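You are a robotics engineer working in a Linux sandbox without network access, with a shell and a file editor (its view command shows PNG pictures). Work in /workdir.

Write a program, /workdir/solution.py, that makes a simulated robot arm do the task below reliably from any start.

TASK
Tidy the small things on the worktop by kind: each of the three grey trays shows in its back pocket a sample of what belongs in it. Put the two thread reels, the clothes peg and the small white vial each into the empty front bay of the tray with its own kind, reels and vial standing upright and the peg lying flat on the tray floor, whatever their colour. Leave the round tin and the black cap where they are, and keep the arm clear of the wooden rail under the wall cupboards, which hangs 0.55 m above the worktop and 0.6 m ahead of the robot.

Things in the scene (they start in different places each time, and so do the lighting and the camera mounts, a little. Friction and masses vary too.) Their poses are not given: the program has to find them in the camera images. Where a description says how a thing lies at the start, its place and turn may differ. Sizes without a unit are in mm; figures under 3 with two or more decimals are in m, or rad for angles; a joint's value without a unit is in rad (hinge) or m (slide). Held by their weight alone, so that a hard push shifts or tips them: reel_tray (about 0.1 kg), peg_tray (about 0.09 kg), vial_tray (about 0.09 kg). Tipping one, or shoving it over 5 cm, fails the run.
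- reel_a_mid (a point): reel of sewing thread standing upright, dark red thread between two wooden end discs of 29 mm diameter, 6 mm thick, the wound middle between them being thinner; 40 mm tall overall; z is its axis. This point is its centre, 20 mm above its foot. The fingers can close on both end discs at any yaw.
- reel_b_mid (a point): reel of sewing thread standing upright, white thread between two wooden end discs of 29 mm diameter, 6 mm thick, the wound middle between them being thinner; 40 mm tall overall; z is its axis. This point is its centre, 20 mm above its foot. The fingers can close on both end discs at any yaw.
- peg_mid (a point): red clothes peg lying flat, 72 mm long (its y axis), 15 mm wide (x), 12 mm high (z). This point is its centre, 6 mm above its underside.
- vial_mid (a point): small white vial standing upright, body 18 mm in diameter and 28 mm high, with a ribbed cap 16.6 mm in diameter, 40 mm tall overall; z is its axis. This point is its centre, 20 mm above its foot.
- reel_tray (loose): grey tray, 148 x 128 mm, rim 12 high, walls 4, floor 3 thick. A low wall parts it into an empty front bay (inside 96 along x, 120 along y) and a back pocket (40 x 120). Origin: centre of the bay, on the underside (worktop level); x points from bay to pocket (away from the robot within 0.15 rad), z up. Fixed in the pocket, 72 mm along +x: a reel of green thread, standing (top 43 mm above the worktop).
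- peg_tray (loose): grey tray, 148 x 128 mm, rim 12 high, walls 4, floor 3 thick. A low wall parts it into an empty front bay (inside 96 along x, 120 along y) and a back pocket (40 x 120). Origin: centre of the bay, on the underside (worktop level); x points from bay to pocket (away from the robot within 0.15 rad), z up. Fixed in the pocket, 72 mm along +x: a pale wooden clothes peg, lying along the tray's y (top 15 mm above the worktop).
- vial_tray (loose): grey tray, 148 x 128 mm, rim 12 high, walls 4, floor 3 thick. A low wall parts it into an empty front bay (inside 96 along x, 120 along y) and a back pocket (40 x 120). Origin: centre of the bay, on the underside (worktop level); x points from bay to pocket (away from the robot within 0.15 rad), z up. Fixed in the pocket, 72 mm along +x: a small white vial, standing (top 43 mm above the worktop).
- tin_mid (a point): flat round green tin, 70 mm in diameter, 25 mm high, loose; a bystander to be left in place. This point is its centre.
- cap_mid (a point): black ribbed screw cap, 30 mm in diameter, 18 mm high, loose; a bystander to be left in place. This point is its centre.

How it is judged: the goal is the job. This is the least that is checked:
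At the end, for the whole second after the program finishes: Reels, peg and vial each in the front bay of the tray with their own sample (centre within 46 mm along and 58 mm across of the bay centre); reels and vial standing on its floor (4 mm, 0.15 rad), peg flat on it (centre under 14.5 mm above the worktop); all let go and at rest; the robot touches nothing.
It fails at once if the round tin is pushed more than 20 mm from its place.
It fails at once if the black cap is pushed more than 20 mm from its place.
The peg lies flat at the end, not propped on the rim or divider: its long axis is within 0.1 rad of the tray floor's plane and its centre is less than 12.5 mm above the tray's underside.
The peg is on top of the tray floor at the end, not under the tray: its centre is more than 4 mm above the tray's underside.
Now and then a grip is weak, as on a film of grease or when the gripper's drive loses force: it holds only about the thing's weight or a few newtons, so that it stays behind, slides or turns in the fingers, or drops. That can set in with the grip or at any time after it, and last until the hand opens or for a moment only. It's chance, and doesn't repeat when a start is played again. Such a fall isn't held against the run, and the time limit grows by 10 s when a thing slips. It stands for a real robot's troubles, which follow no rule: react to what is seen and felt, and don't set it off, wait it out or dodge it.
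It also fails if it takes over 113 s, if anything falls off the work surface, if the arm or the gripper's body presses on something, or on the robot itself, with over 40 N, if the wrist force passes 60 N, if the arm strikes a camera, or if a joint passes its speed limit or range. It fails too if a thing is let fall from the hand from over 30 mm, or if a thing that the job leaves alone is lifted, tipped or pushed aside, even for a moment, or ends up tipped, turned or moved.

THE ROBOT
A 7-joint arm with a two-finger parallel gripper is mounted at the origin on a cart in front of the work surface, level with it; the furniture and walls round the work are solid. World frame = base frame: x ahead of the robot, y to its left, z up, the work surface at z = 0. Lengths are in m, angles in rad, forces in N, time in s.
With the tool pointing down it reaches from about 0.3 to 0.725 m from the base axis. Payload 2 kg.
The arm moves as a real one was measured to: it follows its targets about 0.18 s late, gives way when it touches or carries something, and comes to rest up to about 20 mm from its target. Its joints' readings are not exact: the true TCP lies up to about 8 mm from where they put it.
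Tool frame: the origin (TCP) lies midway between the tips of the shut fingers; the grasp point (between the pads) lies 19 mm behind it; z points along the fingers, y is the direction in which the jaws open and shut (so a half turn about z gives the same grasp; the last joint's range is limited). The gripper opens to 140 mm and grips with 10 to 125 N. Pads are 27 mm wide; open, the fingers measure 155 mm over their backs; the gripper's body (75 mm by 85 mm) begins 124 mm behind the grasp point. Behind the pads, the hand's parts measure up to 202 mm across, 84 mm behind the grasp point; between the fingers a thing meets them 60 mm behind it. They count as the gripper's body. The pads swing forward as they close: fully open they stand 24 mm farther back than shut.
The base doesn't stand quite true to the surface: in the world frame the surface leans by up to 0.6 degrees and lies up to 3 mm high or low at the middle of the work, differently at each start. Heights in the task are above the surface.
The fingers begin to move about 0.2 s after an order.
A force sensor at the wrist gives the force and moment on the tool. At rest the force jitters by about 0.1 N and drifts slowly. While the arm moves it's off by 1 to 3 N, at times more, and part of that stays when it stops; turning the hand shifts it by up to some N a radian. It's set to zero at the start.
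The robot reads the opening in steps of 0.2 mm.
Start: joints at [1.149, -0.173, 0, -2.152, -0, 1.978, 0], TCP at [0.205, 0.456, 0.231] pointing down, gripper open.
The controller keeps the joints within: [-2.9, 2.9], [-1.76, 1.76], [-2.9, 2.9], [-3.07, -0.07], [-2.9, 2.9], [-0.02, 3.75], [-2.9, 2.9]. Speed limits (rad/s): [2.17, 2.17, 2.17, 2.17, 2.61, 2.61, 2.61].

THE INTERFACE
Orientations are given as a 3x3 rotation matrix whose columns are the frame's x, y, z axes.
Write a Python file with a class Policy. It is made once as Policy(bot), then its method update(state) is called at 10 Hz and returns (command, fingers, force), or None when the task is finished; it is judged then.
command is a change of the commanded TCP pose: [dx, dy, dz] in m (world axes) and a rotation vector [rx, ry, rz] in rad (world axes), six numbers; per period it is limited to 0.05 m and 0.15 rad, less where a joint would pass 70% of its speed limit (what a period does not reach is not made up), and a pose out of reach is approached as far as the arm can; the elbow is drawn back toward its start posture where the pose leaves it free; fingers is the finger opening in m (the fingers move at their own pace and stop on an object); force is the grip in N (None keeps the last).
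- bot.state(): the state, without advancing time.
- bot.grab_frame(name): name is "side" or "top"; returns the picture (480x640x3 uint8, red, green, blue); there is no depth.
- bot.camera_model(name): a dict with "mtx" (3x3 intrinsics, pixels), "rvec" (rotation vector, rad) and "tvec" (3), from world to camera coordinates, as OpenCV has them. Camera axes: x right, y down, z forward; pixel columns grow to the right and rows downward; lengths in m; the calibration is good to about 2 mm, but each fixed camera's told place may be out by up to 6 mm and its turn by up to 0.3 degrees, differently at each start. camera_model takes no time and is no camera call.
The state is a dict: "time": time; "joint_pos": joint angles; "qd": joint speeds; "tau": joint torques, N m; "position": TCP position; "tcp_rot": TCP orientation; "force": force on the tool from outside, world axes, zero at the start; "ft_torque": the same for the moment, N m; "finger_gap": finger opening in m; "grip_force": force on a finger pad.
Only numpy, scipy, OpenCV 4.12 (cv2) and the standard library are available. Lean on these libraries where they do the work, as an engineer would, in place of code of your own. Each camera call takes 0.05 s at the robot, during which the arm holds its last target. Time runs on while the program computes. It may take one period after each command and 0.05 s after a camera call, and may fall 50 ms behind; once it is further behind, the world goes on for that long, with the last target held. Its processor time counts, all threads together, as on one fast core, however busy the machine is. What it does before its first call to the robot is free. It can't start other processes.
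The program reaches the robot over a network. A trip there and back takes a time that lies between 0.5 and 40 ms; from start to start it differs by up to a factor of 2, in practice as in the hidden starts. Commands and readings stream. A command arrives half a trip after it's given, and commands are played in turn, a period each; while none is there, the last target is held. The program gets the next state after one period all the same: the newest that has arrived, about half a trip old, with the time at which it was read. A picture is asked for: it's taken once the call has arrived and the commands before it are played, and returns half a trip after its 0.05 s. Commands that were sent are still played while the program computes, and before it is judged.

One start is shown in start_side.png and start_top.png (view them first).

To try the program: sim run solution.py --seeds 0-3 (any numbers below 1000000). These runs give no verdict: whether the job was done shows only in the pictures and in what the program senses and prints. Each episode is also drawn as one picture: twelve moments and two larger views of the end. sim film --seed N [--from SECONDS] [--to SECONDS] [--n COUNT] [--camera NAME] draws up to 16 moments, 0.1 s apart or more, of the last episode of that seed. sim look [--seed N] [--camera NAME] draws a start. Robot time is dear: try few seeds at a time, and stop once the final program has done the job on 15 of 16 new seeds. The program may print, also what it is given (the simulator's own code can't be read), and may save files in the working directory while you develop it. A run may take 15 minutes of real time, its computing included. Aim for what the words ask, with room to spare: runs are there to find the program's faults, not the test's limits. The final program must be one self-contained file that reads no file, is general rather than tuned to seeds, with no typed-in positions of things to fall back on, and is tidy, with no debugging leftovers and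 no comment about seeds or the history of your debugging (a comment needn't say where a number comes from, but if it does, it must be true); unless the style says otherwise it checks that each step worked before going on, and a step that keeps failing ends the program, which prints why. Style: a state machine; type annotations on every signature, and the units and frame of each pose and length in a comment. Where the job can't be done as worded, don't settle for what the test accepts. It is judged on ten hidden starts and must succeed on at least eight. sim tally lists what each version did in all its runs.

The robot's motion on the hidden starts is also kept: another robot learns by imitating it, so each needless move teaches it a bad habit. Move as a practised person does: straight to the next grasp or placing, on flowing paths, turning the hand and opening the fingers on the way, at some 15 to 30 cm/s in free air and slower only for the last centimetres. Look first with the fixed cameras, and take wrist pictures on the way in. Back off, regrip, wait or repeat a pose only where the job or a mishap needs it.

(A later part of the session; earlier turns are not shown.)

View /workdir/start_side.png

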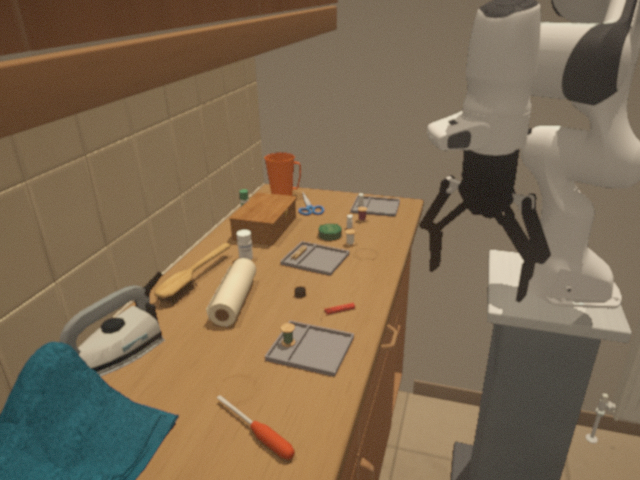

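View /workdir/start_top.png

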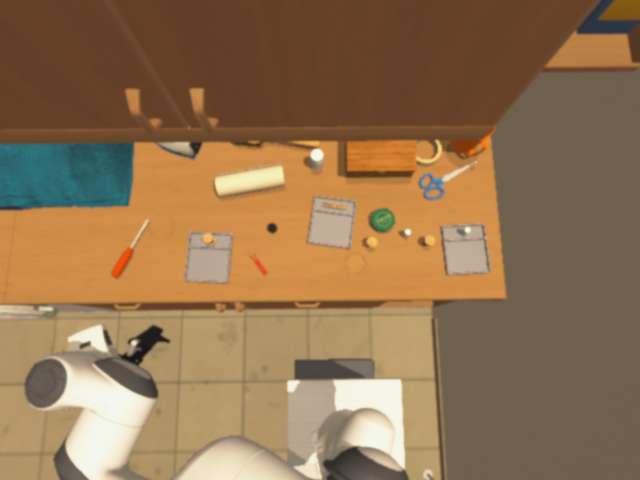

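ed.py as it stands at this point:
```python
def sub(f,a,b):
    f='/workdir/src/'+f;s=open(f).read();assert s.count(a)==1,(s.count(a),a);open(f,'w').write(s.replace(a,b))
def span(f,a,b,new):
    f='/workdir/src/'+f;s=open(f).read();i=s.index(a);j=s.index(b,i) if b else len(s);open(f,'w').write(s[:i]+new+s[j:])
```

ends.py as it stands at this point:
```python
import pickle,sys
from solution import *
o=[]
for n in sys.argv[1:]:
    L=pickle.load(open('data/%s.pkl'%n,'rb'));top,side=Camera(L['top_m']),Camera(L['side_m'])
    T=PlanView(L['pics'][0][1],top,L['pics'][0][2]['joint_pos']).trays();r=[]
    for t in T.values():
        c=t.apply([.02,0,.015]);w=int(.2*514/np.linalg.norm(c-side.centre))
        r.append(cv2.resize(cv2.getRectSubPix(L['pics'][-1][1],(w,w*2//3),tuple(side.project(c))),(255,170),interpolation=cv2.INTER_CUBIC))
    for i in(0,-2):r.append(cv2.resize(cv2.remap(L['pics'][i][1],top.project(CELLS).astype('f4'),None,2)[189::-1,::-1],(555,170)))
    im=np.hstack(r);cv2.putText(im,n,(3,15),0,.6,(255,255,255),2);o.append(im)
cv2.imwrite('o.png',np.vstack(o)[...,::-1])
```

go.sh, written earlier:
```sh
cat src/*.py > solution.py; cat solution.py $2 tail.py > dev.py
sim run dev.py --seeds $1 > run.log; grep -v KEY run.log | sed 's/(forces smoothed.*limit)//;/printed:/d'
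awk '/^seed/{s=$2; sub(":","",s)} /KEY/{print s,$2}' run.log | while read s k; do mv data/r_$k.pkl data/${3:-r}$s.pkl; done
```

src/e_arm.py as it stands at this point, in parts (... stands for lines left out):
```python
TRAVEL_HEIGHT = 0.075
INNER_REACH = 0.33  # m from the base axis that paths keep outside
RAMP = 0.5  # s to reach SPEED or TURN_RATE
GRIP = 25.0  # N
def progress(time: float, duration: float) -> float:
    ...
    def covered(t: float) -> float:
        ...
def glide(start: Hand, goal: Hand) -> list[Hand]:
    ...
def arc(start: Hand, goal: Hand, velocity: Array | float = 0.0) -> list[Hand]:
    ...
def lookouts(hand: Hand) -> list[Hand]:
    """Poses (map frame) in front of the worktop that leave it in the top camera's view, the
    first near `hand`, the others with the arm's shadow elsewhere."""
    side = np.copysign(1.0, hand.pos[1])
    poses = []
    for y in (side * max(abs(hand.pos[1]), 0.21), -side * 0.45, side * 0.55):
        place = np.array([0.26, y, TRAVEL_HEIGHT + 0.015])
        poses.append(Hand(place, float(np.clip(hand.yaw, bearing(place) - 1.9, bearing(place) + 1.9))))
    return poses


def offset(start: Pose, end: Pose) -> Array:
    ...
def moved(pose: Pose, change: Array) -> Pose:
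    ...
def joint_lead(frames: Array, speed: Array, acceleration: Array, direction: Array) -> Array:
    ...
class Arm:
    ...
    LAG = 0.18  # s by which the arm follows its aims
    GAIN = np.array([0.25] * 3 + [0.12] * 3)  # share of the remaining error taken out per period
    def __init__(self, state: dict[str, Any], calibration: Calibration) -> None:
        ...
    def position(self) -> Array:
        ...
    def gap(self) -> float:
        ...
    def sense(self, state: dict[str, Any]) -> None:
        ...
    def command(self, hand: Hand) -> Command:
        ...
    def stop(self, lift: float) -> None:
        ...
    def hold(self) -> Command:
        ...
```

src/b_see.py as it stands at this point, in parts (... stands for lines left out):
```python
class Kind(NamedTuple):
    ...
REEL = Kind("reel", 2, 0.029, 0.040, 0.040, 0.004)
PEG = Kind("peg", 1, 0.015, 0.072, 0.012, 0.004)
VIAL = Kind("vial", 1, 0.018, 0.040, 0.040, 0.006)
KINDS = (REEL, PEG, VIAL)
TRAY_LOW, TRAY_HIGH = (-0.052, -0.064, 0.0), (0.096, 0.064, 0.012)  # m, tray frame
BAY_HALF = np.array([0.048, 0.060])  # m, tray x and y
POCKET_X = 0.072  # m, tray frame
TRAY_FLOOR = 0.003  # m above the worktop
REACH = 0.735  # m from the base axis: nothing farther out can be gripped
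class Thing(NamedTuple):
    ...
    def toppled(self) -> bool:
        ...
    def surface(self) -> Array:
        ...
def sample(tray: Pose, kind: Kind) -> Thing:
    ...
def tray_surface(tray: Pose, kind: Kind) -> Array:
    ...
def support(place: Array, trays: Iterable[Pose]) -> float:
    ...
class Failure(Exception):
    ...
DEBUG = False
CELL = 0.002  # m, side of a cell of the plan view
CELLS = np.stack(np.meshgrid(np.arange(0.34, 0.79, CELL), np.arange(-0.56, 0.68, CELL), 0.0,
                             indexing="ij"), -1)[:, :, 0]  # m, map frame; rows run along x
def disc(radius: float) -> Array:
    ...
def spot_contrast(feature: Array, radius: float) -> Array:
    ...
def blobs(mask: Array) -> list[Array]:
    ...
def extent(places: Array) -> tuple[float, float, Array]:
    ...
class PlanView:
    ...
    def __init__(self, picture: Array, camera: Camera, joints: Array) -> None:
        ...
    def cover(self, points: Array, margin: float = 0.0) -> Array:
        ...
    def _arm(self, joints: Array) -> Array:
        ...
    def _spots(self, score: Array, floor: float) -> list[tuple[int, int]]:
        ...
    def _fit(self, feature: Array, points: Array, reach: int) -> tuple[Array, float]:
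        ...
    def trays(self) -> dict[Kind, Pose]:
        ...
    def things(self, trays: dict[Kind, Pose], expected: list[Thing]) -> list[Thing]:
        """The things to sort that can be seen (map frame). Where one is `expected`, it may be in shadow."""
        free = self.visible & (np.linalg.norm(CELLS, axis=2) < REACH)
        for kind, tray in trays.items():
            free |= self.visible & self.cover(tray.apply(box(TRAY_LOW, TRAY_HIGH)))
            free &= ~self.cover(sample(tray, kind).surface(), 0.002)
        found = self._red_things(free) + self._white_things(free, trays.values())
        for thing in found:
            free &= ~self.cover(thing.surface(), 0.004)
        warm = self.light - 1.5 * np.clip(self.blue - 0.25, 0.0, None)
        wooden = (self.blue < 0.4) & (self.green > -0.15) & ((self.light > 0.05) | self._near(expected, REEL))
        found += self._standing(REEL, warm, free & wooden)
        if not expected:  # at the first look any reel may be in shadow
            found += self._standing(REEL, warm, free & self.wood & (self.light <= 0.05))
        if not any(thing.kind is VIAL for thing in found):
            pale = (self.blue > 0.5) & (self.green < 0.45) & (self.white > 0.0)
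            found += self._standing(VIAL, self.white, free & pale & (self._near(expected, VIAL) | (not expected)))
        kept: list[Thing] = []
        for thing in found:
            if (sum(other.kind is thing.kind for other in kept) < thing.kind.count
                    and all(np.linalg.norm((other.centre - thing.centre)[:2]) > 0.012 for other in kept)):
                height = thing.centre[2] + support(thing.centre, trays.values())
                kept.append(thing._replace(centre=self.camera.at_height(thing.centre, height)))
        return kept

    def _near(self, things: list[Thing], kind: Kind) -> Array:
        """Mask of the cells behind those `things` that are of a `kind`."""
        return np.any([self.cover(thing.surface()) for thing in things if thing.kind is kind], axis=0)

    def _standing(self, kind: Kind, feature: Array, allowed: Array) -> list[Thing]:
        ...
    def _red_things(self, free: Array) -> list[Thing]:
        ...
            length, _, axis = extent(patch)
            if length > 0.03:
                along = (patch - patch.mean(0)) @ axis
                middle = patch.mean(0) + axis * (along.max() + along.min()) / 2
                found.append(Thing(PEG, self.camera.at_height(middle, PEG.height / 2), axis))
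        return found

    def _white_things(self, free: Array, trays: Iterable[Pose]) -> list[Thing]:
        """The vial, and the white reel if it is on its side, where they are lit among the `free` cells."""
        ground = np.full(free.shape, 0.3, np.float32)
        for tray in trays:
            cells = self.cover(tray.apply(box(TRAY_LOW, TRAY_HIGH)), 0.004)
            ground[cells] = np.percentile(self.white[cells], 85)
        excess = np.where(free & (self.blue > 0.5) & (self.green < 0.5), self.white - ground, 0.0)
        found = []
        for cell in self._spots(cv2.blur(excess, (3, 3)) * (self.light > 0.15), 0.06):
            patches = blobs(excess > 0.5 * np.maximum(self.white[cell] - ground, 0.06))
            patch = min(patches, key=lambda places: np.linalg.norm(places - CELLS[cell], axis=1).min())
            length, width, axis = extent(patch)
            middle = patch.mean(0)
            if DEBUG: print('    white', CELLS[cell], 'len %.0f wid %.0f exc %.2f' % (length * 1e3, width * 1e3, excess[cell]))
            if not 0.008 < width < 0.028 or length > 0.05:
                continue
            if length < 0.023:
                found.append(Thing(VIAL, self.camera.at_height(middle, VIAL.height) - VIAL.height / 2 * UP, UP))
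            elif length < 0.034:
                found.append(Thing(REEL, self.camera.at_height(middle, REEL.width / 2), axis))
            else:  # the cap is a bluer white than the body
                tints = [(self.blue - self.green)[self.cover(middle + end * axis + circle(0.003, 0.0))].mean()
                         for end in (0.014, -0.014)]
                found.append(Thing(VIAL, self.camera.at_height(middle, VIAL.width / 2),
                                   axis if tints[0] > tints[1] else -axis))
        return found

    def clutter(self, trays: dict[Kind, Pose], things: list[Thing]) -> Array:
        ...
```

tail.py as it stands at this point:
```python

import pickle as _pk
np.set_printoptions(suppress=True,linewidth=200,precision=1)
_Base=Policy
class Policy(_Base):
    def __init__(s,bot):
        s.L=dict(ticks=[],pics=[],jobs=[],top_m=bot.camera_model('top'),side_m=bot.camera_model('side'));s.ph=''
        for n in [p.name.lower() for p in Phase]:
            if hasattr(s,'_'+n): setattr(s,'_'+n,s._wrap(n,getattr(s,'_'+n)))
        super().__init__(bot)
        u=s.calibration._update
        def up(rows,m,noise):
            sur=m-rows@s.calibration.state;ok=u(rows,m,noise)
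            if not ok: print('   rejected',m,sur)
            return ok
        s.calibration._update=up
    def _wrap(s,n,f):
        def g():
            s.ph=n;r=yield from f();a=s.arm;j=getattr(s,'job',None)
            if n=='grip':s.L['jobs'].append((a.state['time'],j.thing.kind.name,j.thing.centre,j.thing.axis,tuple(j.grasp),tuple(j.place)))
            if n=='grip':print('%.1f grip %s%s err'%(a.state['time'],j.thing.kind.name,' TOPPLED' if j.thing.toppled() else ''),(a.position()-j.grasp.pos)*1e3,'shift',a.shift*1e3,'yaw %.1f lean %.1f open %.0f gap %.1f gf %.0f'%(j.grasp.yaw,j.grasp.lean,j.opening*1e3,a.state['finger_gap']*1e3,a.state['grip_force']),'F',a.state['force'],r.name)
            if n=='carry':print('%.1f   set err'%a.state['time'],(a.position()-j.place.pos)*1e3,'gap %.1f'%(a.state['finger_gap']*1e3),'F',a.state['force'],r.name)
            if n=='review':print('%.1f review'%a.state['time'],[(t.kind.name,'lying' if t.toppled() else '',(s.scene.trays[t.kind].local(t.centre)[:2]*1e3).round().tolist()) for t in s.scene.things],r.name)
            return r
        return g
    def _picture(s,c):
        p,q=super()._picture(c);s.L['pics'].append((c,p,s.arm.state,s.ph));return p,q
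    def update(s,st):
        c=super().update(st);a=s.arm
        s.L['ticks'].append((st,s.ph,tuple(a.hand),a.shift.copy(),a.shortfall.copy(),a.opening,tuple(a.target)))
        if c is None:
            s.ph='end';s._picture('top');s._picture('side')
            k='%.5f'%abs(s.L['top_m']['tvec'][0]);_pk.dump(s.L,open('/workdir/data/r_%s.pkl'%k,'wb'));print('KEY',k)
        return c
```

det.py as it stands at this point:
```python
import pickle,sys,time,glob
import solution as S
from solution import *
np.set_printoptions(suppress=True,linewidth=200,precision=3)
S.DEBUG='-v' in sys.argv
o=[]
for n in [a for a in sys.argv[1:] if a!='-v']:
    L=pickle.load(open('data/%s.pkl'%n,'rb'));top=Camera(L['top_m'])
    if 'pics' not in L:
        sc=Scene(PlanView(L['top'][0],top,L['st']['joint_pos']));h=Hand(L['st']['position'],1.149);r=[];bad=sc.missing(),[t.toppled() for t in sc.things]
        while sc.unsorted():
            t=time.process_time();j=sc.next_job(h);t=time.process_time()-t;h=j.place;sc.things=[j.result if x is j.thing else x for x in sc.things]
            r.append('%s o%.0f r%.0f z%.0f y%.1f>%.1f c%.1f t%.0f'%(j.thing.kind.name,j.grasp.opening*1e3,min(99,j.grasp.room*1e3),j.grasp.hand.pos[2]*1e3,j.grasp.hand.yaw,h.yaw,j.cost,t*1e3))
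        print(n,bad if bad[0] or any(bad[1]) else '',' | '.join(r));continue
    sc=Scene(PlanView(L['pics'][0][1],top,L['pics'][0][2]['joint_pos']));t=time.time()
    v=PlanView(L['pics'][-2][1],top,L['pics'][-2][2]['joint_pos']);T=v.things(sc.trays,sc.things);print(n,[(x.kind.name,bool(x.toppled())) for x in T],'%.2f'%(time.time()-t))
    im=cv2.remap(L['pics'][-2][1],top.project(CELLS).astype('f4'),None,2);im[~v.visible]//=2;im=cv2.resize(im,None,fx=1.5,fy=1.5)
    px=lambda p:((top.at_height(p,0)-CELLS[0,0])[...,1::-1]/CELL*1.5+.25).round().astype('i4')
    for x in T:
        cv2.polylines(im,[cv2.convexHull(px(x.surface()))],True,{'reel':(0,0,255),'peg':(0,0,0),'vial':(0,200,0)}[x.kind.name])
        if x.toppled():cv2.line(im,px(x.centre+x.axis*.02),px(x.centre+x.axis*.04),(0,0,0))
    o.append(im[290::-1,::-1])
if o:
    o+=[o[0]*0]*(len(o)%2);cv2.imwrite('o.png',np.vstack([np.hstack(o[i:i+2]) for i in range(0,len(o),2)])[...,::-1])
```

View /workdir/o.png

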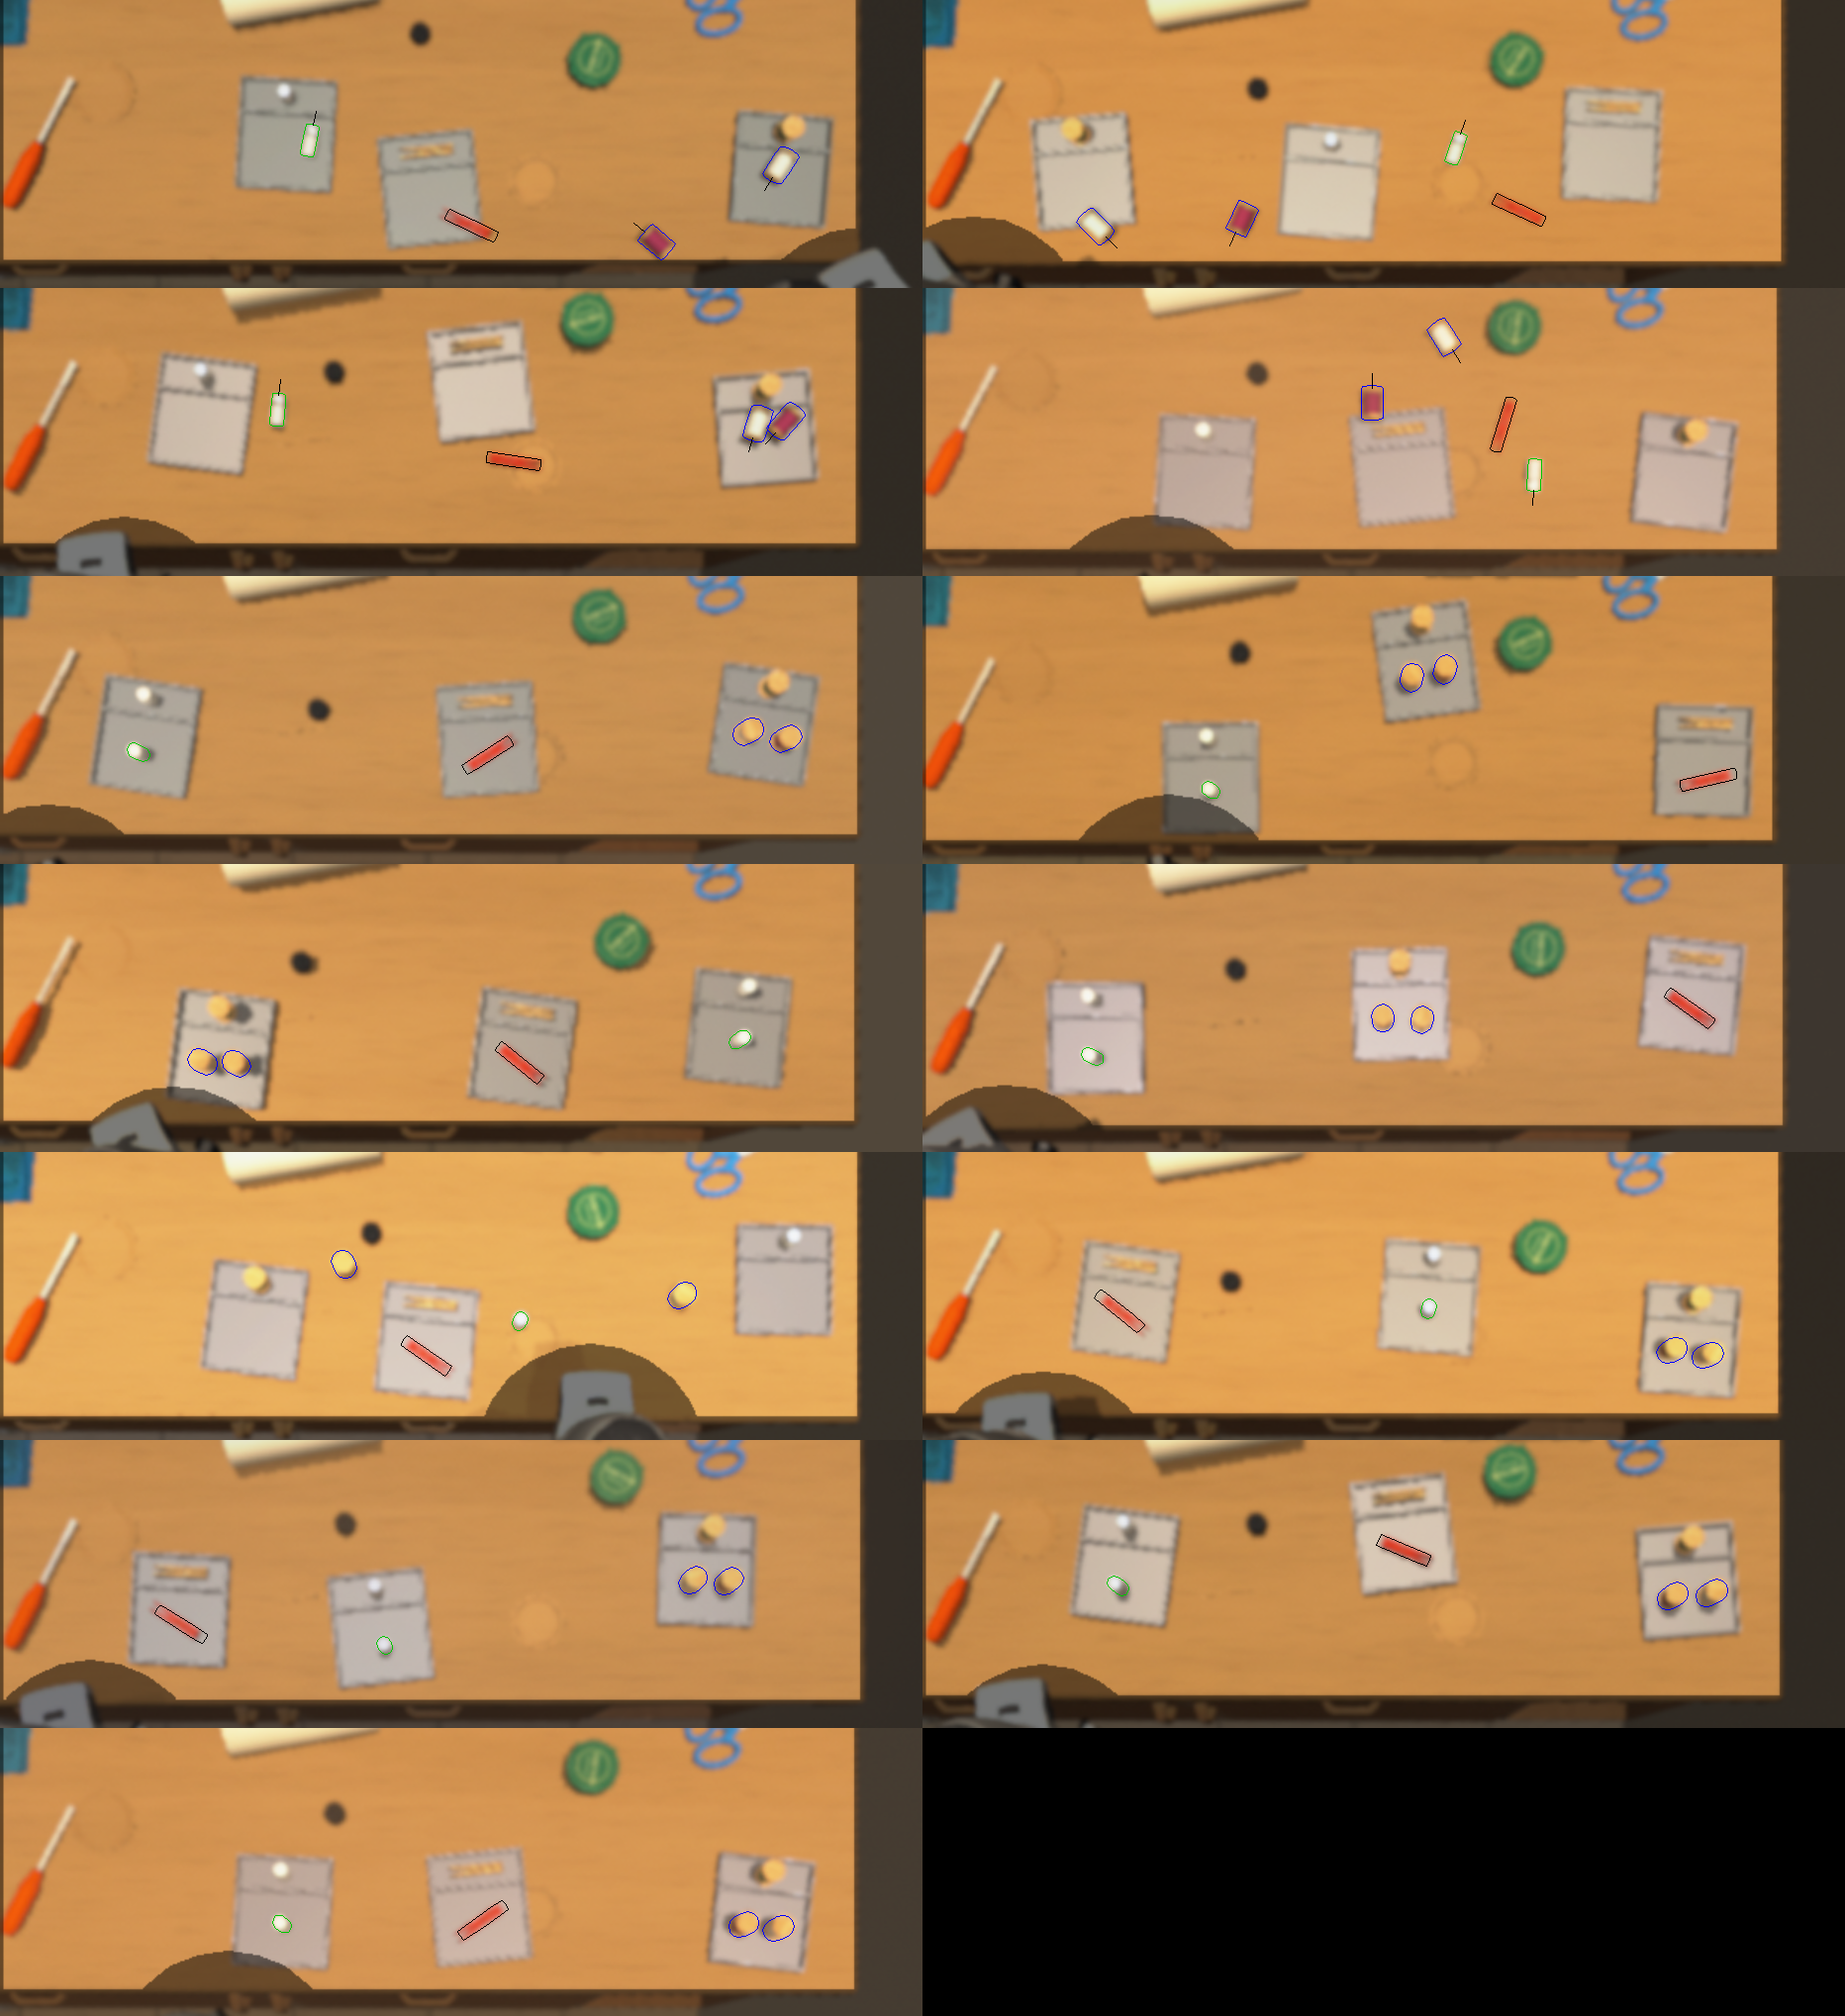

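```bash
cd /workdir; python3 - <<'E'
from ed import *
sub('b_see.py','0.115))','0.105))')
sub('e_arm.py','[0.26, y,','[0.25, y,');sub('e_arm.py','0.21), -side','0.22), -side')
sub('b_see.py','self._white_things(free, trays.values())','self._white_things(free, trays.values(), vial_place)')
sub('b_see.py','''        found = self._red_things''','''        vial_place = self._near(expected, VIAL) if expected else free
        found = self._red_things''')
sub('b_see.py','free & pale & (self._near(expected, VIAL) | (not expected)))','free & pale & vial_place)')
sub('b_see.py','''        return np.any([self.cover(thing.surface()) for thing in things if thing.kind is kind], axis=0)''','''        mask = np.zeros_like(self.visible)
        for thing in things:
            mask |= self.cover(thing.surface()) & (thing.kind is kind)
        return mask''')
sub('b_see.py','trays: Iterable[Pose]) -> list[Thing]:\n        """The vial, and the white reel if it is on its side, where they are lit among the `free` cells."""','trays: Iterable[Pose], vial_place: Array) -> list[Thing]:\n        """The vial, and the white reel if it is on its side, where they are lit among the `free` cells.\n        In the cells of `vial_place`, a patch as long as a reel\'s thread is the vial with its side lit."""')
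sub('b_see.py','length < 0.023','length < 0.021')
span('b_see.py','            elif length < 0.034:','                tints','''            elif length < 0.034:
                if not vial_place[cell]:
                    found.append(Thing(REEL, self.camera.at_height(middle, REEL.width / 2), axis))
            else:  # the cap is a bluer white than the body
''')
E
cat > x_drop.py <<'E'

class Policy(Policy):
    def __init__(s,bot):
        super().__init__(bot);s.rng=np.random.default_rng(int(abs(s.top.centre[0])*1e7));s.todo=set(s.rng.choice(['reel','vial','peg'],2,replace=False,p=[.42,.42,.16]))
    def _carry(s):
        g=super()._carry();n=s.job.thing.kind.name
        if n not in s.todo:return (yield from g)
        s.todo.remove(n);k=s.rng.integers(3,len(arc(s.arm.hand,s.job.place))-7);print('INJECT drop',n,k)
        try:
            for i in range(999):
                if i==k:s.arm.opening=s.job.grasp.width+.002
                if i==k+2:s.arm.opening=0
                yield next(g)
        except StopIteration as e:return e.value
E
python3 - <<'E'
s=open('/workdir/tail.py').read()
s=s.replace('j.grasp.pos','j.grasp.hand.pos').replace('j.grasp.yaw,j.grasp.lean,j.opening','j.grasp.hand.yaw,j.grasp.hand.lean,j.grasp.opening').replace('tuple(j.grasp)','tuple(j.grasp.hand)')
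s=s.replace("s.ph='end';","q=np.array([t[0]['joint_pos'] for t in s.L['ticks']]);print('q',q.min(0),q.max(0));s.ph='end';")
open('/workdir/tail.py','w').write(s)
E
bash go.sh 11-14 x_drop.py d | grep -v drawn; python3 ends.py d11 d12 d13 d14
```

View /workdir/o.png

```text
seed 11: ran (56.2 s, 0.33 s of it while the program computed)
  peaks : {'wrist_N': 18.11, 'joint_speed': 0.71}
    4.5 grip vial err [-0.9 -0.3 -1.7] shift [ 9.9 -1.6 -0.6] yaw 0.5 lean 0.0 open 46 gap 16.5 gf 27 F [-0.7  0.1  0.3] CARRY
    7.4   set err [ 0.3 -0.3 -0.6] gap 16.5 F [-1.   0.3  2.7] RELEASE
    10.7 grip reel err [ 0.1  0.1 -0.5] shift [10.1 -2.8 -0.4] yaw 0.5 lean 0.0 open 57 gap 25.7 gf 24 F [-0.8  0.3  2.9] CARRY
    INJECT drop reel 27
    13.8   set err [ 0.2  0.8 36.4] gap 31.1 F [-1.5  0.3  8.1] RELEASE
    14.2 s: the reel came to rest at an unexpected height.
    16.2 s: still to be sorted: peg and reel and reel.
    16.2 review [('peg', '', [-6.0, 568.0]), ('vial', '', [-7.0, 1.0]), ('reel', 'lying', [-4.0, 38.0]), ('reel', '', [27.0, -616.0])] REACH
    19.5 grip peg err [-0.1  0.6 -0.8] shift [13.1 -1.3  0.1] yaw -0.5 lean -0.0 open 43 gap 13.2 gf 26 F [-0.9  1.   0.9] CARRY
    INJECT drop peg 5
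    20.5 s: the peg slipped out.
    20.5   set err [ 53.8 484.1  70.2] gap 0.3 F [-0.8  1.1 -0.2] REVIEW
    22.4 s: still to be sorted: peg and reel and reel.
    22.4 review [('peg', '', [-14.0, 534.0]), ('vial', '', [-7.0, 1.0]), ('reel', 'lying', [-5.0, 38.0]), ('reel', '', [27.0, -616.0])] REACH
    25.3 grip peg err [ 0.3 -0.4 -0.9] shift [13.6 -1.1  0.7] yaw -0.5 lean -0.0 open 35 gap 13.2 gf 25 F [-0.9  0.2 -0.3] CARRY
    28.8   set err [-0.5  0.2  0.8] gap 13.2 F [-1.4  1.4  3.7] RELEASE
    31.9 grip reel err [ 0.1 -0.7 -0.3] shift [10.5 -0.8  0.7] yaw -0.8 lean -0.0 open 57 gap 25.7 gf 24 F [-1.2  1.1  2.5] CARRY
    35.8   set err [ 0.3 -0.1 -1.5] gap 25.7 F [-0.7 -0.1  2.8] RELEASE
    38.4 grip reel TOPPLED err [-0.8  0.  -0.1] shift [14.5  2.6  1.5] yaw 1.2 lean -0.0 open 54 gap 38.8 gf 26 F [-0.8 -0.3  3.7] CARRY
    40.6   set err [ 0.5  0.2 -0.1] gap 38.8 F [ 0.  -0.6  3.3] RELEASE
    40.9 s: the reel had to be moved before it can be stood up.
    43.0 s: still to be sorted: reel.
    43.0 review [('peg', '', [0.0, 2.0]), ('vial', '', [-7.0, 1.0]), ('reel', 'lying', [2.0, 27.0]), ('reel', '', [1.0, -27.0])] REACH
       rejected [-4.2 -1.4] [-2.5 -2.2]
    47.4 grip reel TOPPLED err [0.6 1.6 1.5] shift [14.4  3.8  2.9] yaw -0.2 lean -0.8 open 43 gap 16.6 gf 20 F [-2.5  1.1  0.4] CARRY
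    52.5 s: the reel was not felt to touch down.
    52.5   set err [ 0.1 -0.1 -8.6] gap 16.5 F [-0.3  1.7  1.3] RELEASE
    52.8 s: the reel came to rest at an unexpected height.
    54.8 review [('peg', '', [0.0, 2.0]), ('vial', '', [-7.0, 1.0]), ('reel', '', [1.0, -27.0]), ('reel', '', [2.0, 17.0])] DONE
    Done: every thing was seen in its bay.
    q [-0.5 -0.5 -0.6 -2.8 -1.3  1.6 -1.2] [ 1.2  1.   0.3 -1.   0.1  2.9  2.1]
seed 12: ran (52.93 s, 0.24 s of it while the program computed)
  peaks : {'wrist_N': 28.8, 'joint_speed': 0.71}
    3.5 grip reel err [-0.6  0.3 -1.3] shift [ 4.2 -5.1  3.9] yaw 1.0 lean 0.0 open 57 gap 25.9 gf 24 F [-1.2 -0.6  3.5] CARRY
    INJECT drop reel 17
    5.7 s: the reel slipped out.
    5.7   set err [-15.5 252.   70.5] gap 8.6 F [-0.5  0.3 -1.3] REVIEW
    7.5 s: still to be sorted: peg and vial and reel and reel.
    7.5 review [('peg', '', [133.0, -215.0]), ('vial', '', [-130.0, -618.0]), ('reel', 'lying', [-135.0, 400.0]), ('reel', '', [-102.0, 210.0])] REACH
    10.2 grip reel err [-0.2  1.1 -1.4] shift [ 2.8 -5.5  4.1] yaw 0.5 lean 0.0 open 57 gap 25.7 gf 24 F [-0.9  0.6  2.3] CARRY
    13.8   set err [ 4.5 13.   2.9] gap 25.7 F [ 0.1 23.2  6.9] RELEASE
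    18.1 grip peg err [ 0.5 -1.   2.1] shift [ 2.8 -6.   4.9] yaw -0.7 lean -0.0 open 43 gap 13.2 gf 26 F [-0.   0.9  0. ] CARRY
    20.8   set err [-0.3  0.7 -0.4] gap 13.2 F [-1.2  0.9  6.2] RELEASE
    24.3 grip reel TOPPLED err [ 0.5  0.3 -0.2] shift [ 0.3 -5.5  3.4] yaw -1.3 lean 0.8 open 49 gap 24.6 gf 24 F [0.4 0.9 0.4] CARRY
    28.1   set err [1.2 0.1 0.1] gap 24.6 F [0.1 1.  2.4] RELEASE
    31.6 grip vial err [ 0.6 -1.3  0.9] shift [ 1.3 -5.1  4. ] yaw -1.0 lean -0.0 open 46 gap 16.5 gf 26 F [-0.1  0.9  2.5] CARRY
    INJECT drop vial 8
    32.9 s: the vial slipped out.
    32.9   set err [ -92.6 -447.1   68.7] gap 0.6 F [-1.2  0.8 -0.5] REVIEW
    34.5 s: still to be sorted: vial.
    34.5 review [('peg', '', [1.0, -0.0]), ('vial', 'lying', [-119.0, -438.0]), ('reel', '', [4.0, -11.0]), ('reel', '', [-3.0, 16.0])] REACH
    38.8 grip vial TOPPLED err [ 1.1  3.1 -0.4] shift [ 4.4 -7.3  5.5] yaw 1.8 lean 0.8 open 46 gap 15.5 gf 25 F [-0.9 -1.3  4.5] CARRY
    38.9 s: the grip on the vial is weak.
    38.9   set err [-107.2 -436.7   -6.2] gap 17.7 F [-0.4 -0.6  0.4] REGRIP
    39.8 s: the fingers did not close on the vial.
    39.8 grip vial TOPPLED err [ 1.5  0.8 -0.5] shift [ 4.4 -7.3  5.5] yaw 1.8 lean 0.8 open 46 gap 46.0 gf 0 F [-0.1 -0.4  0.8] REVIEW
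    41.9 s: still to be sorted: vial.
    41.9 review [('peg', '', [1.0, -0.0]), ('vial', 'lying', [-117.0, -439.0]), ('reel', '', [4.0, -11.0]), ('reel', '', [-3.0, 16.0])] REACH
    44.8 grip vial TOPPLED err [ 0.4 -0.  -0.9] shift [ 4.4 -7.4  5.5] yaw 1.8 lean 0.8 open 46 gap 15.7 gf 26 F [-0.3 -0.2  0.3] CARRY
    49.3 s: the vial was not felt to touch down.
    49.3   set err [ 0.2  0.6 -8.2] gap 15.7 F [-0.2  0.1  1.7] RELEASE
    49.6 s: the vial came to rest at an unexpected height.
    51.5 review [('peg', '', [2.0, -1.0]), ('vial', '', [-0.0, 4.0]), ('reel', '', [5.0, -11.0]), ('reel', '', [-2.0, 15.0])] DONE
    Done: every thing was seen in its bay.
    q [-0.6 -0.6 -0.3 -2.9 -1.7  1.8 -2.4] [ 1.1  0.6  0.3 -1.6  2.1  3.   2.3]
seed 13: stopped at 27.57 s: the arm or the gripper's body pressed on something with over 40 N (arm wrist2 on wall_x1_c6) (27.57 s, 0.34 s of it while the program computed)
  peaks : {'wrist_N': 10.26, 'joint_speed': 0.57}
    3.4 grip peg err [-0.3  0.2 -0.8] shift [-0.7 -4.6  2. ] yaw 2.2 lean 0.0 open 43 gap 13.3 gf 26 F [ 0.3 -1.1  3. ] CARRY
    5.9   set err [-0.2 -0.3 -1.1] gap 13.3 F [-0.3 -0.8  3.8] RELEASE
    9.0 grip reel err [ 0.1  0.  -0.4] shift [-2.  -5.6  1.1] yaw 0.8 lean 0.0 open 57 gap 25.6 gf 24 F [-0.6  0.5  4.5] CARRY
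    INJECT drop reel 8
    10.3 s: the reel slipped out.
    10.3   set err [ 42.9 150.4  69.5] gap 8.6 F [0.2 0.5 1.1] REVIEW
    11.9 s: still to be sorted: reel and vial and reel.
    11.9 review [('reel', 'lying', [85.0, 195.0]), ('peg', '', [0.0, -2.0]), ('vial', '', [-33.0, -538.0]), ('reel', '', [57.0, 125.0])] REACH
    15.6 grip reel TOPPLED err [-0.6 -0.1 -1. ] shift [-2.4 -4.6  1.1] yaw -0.7 lean -0.0 open 57 gap 24.2 gf 24 F [1.6 1.4 2.3] CARRY
    18.5   set err [ 0.2 -0.3 -0.8] gap 24.2 F [1.9 0.4 2.9] RELEASE
    18.8 s: the reel had to be moved before it can be stood up.
    20.6 s: still to be sorted: reel and vial and reel.
    20.6 review [('reel', 'lying', [0.0, -28.0]), ('peg', '', [0.0, -2.0]), ('vial', '', [-33.0, -538.0]), ('reel', '', [57.0, 125.0])] REACH
    23.6 grip reel err [-0.1  0.4 -1.1] shift [-2.4 -4.1  1.7] yaw -1.0 lean -0.0 open 57 gap 26.1 gf 24 F [1.7 1.  2.9] CARRY
    26.1   set err [ 0.5  0.3 -0.9] gap 26.1 F [2.3 0.9 2.3] RELEASE
seed 14: ran (35.63 s, 0.26 s of it while the program computed)
  peaks : {'wrist_N': 22.3, 'joint_speed': 0.54}
    4.4 grip peg err [-0.2 -0.6 -1.2] shift [ 2.4 -8.7  3.1] yaw 1.0 lean 0.0 open 43 gap 13.2 gf 25 F [0.2 0.1 0.2] CARRY
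    INJECT drop peg 8
    5.7 s: the peg slipped out.
    5.7   set err [-23.1  63.9  69.9] gap 0.3 F [-0.5 -0.1 -1.3] REVIEW
    7.2 s: still to be sorted: peg and vial and reel and reel.
    7.2 review [('peg', '', [-4.0, 87.0]), ('vial', '', [105.0, -160.0]), ('reel', '', [56.0, -213.0]), ('reel', '', [-2.0, -238.0])] REACH
    10.1 grip peg err [ 0.2  0.8 -1.1] shift [ 1.6 -9.5  3.4] yaw 0.3 lean -0.0 open 29 gap 13.3 gf 26 F [-0.4  0.7  0.3] CARRY
    12.8   set err [ 0.1 -0.1  0.1] gap 13.3 F [0.  1.4 3.1] RELEASE
    16.1 grip reel err [ 0.2  0.2 -0.4] shift [ 2.4 -9.6  3.1] yaw 0.5 lean 0.0 open 57 gap 25.6 gf 24 F [-1.   0.5  2.2] CARRY
    INJECT drop reel 17
    18.2   set err [ 4.4  0.3 33.9] gap 31.1 F [-0.5  0.3 11.2] RELEASE
    18.6 s: the reel came to rest at an unexpected height.
    20.4 s: still to be sorted: vial and reel.
    20.4 review [('peg', '', [-1.0, -2.0]), ('vial', '', [105.0, -160.0]), ('reel', '', [-28.0, 41.0]), ('reel', '', [56.0, -213.0])] REACH
    24.0 grip reel err [-0.3  0.1 -1.5] shift [  3.1 -10.3   3.9] yaw 1.6 lean 0.0 open 57 gap 26.1 gf 24 F [-0.8 -0.2  2.6] CARRY
    26.7   set err [ 0.   0.4 -2.5] gap 26.1 F [-0.3  0.1  2.7] RELEASE
    29.8 grip vial err [-0.2 -0.1 -0.9] shift [ 5.8 -9.3  3.1] yaw 1.3 lean 0.0 open 46 gap 16.5 gf 27 F [ 0.1  0.2 -0.1] CARRY
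    32.4   set err [0.6 0.9 1.2] gap 16.2 F [-0.7  0.   3.5] RELEASE
    34.2 review [('peg', '', [-1.0, -2.0]), ('vial', '', [-9.0, 1.0]), ('reel', '', [-2.0, -26.0]), ('reel', '', [-28.0, 41.0])] DONE
    Done: every thing was seen in its bay.
    q [-0.6 -0.6 -0.6 -2.9 -0.3  2.  -1.7] [ 1.1  0.4  0.2 -1.9  0.2  2.6  0. ]
4 run
Traceback (most recent call last):
  File "<stdin>", line 2, in <module>
  File "/workdir/ed.py", line 2, in sub
    f='/workdir/src/'+f;s=open(f).read();assert s.count(a)==1,(s.count(a),a);open(f,'w').write(s.replace(a,b))
                                                ^^^^^^^^^^^^^
AssertionError: (0, '0.115))')
Traceback (most recent call last):
  File "/workdir/ends.py", line 5, in <module>
    L=pickle.load(open('data/%s.pkl'%n,'rb'));top,side=Camera(L['top_m']),Camera(L['side_m'])
                  ~~~~^^^^^^^^^^^^^^^^^^^^^^
FileNotFoundError: [Errno 2] No such file or directory: 'data/d13.pkl'
```

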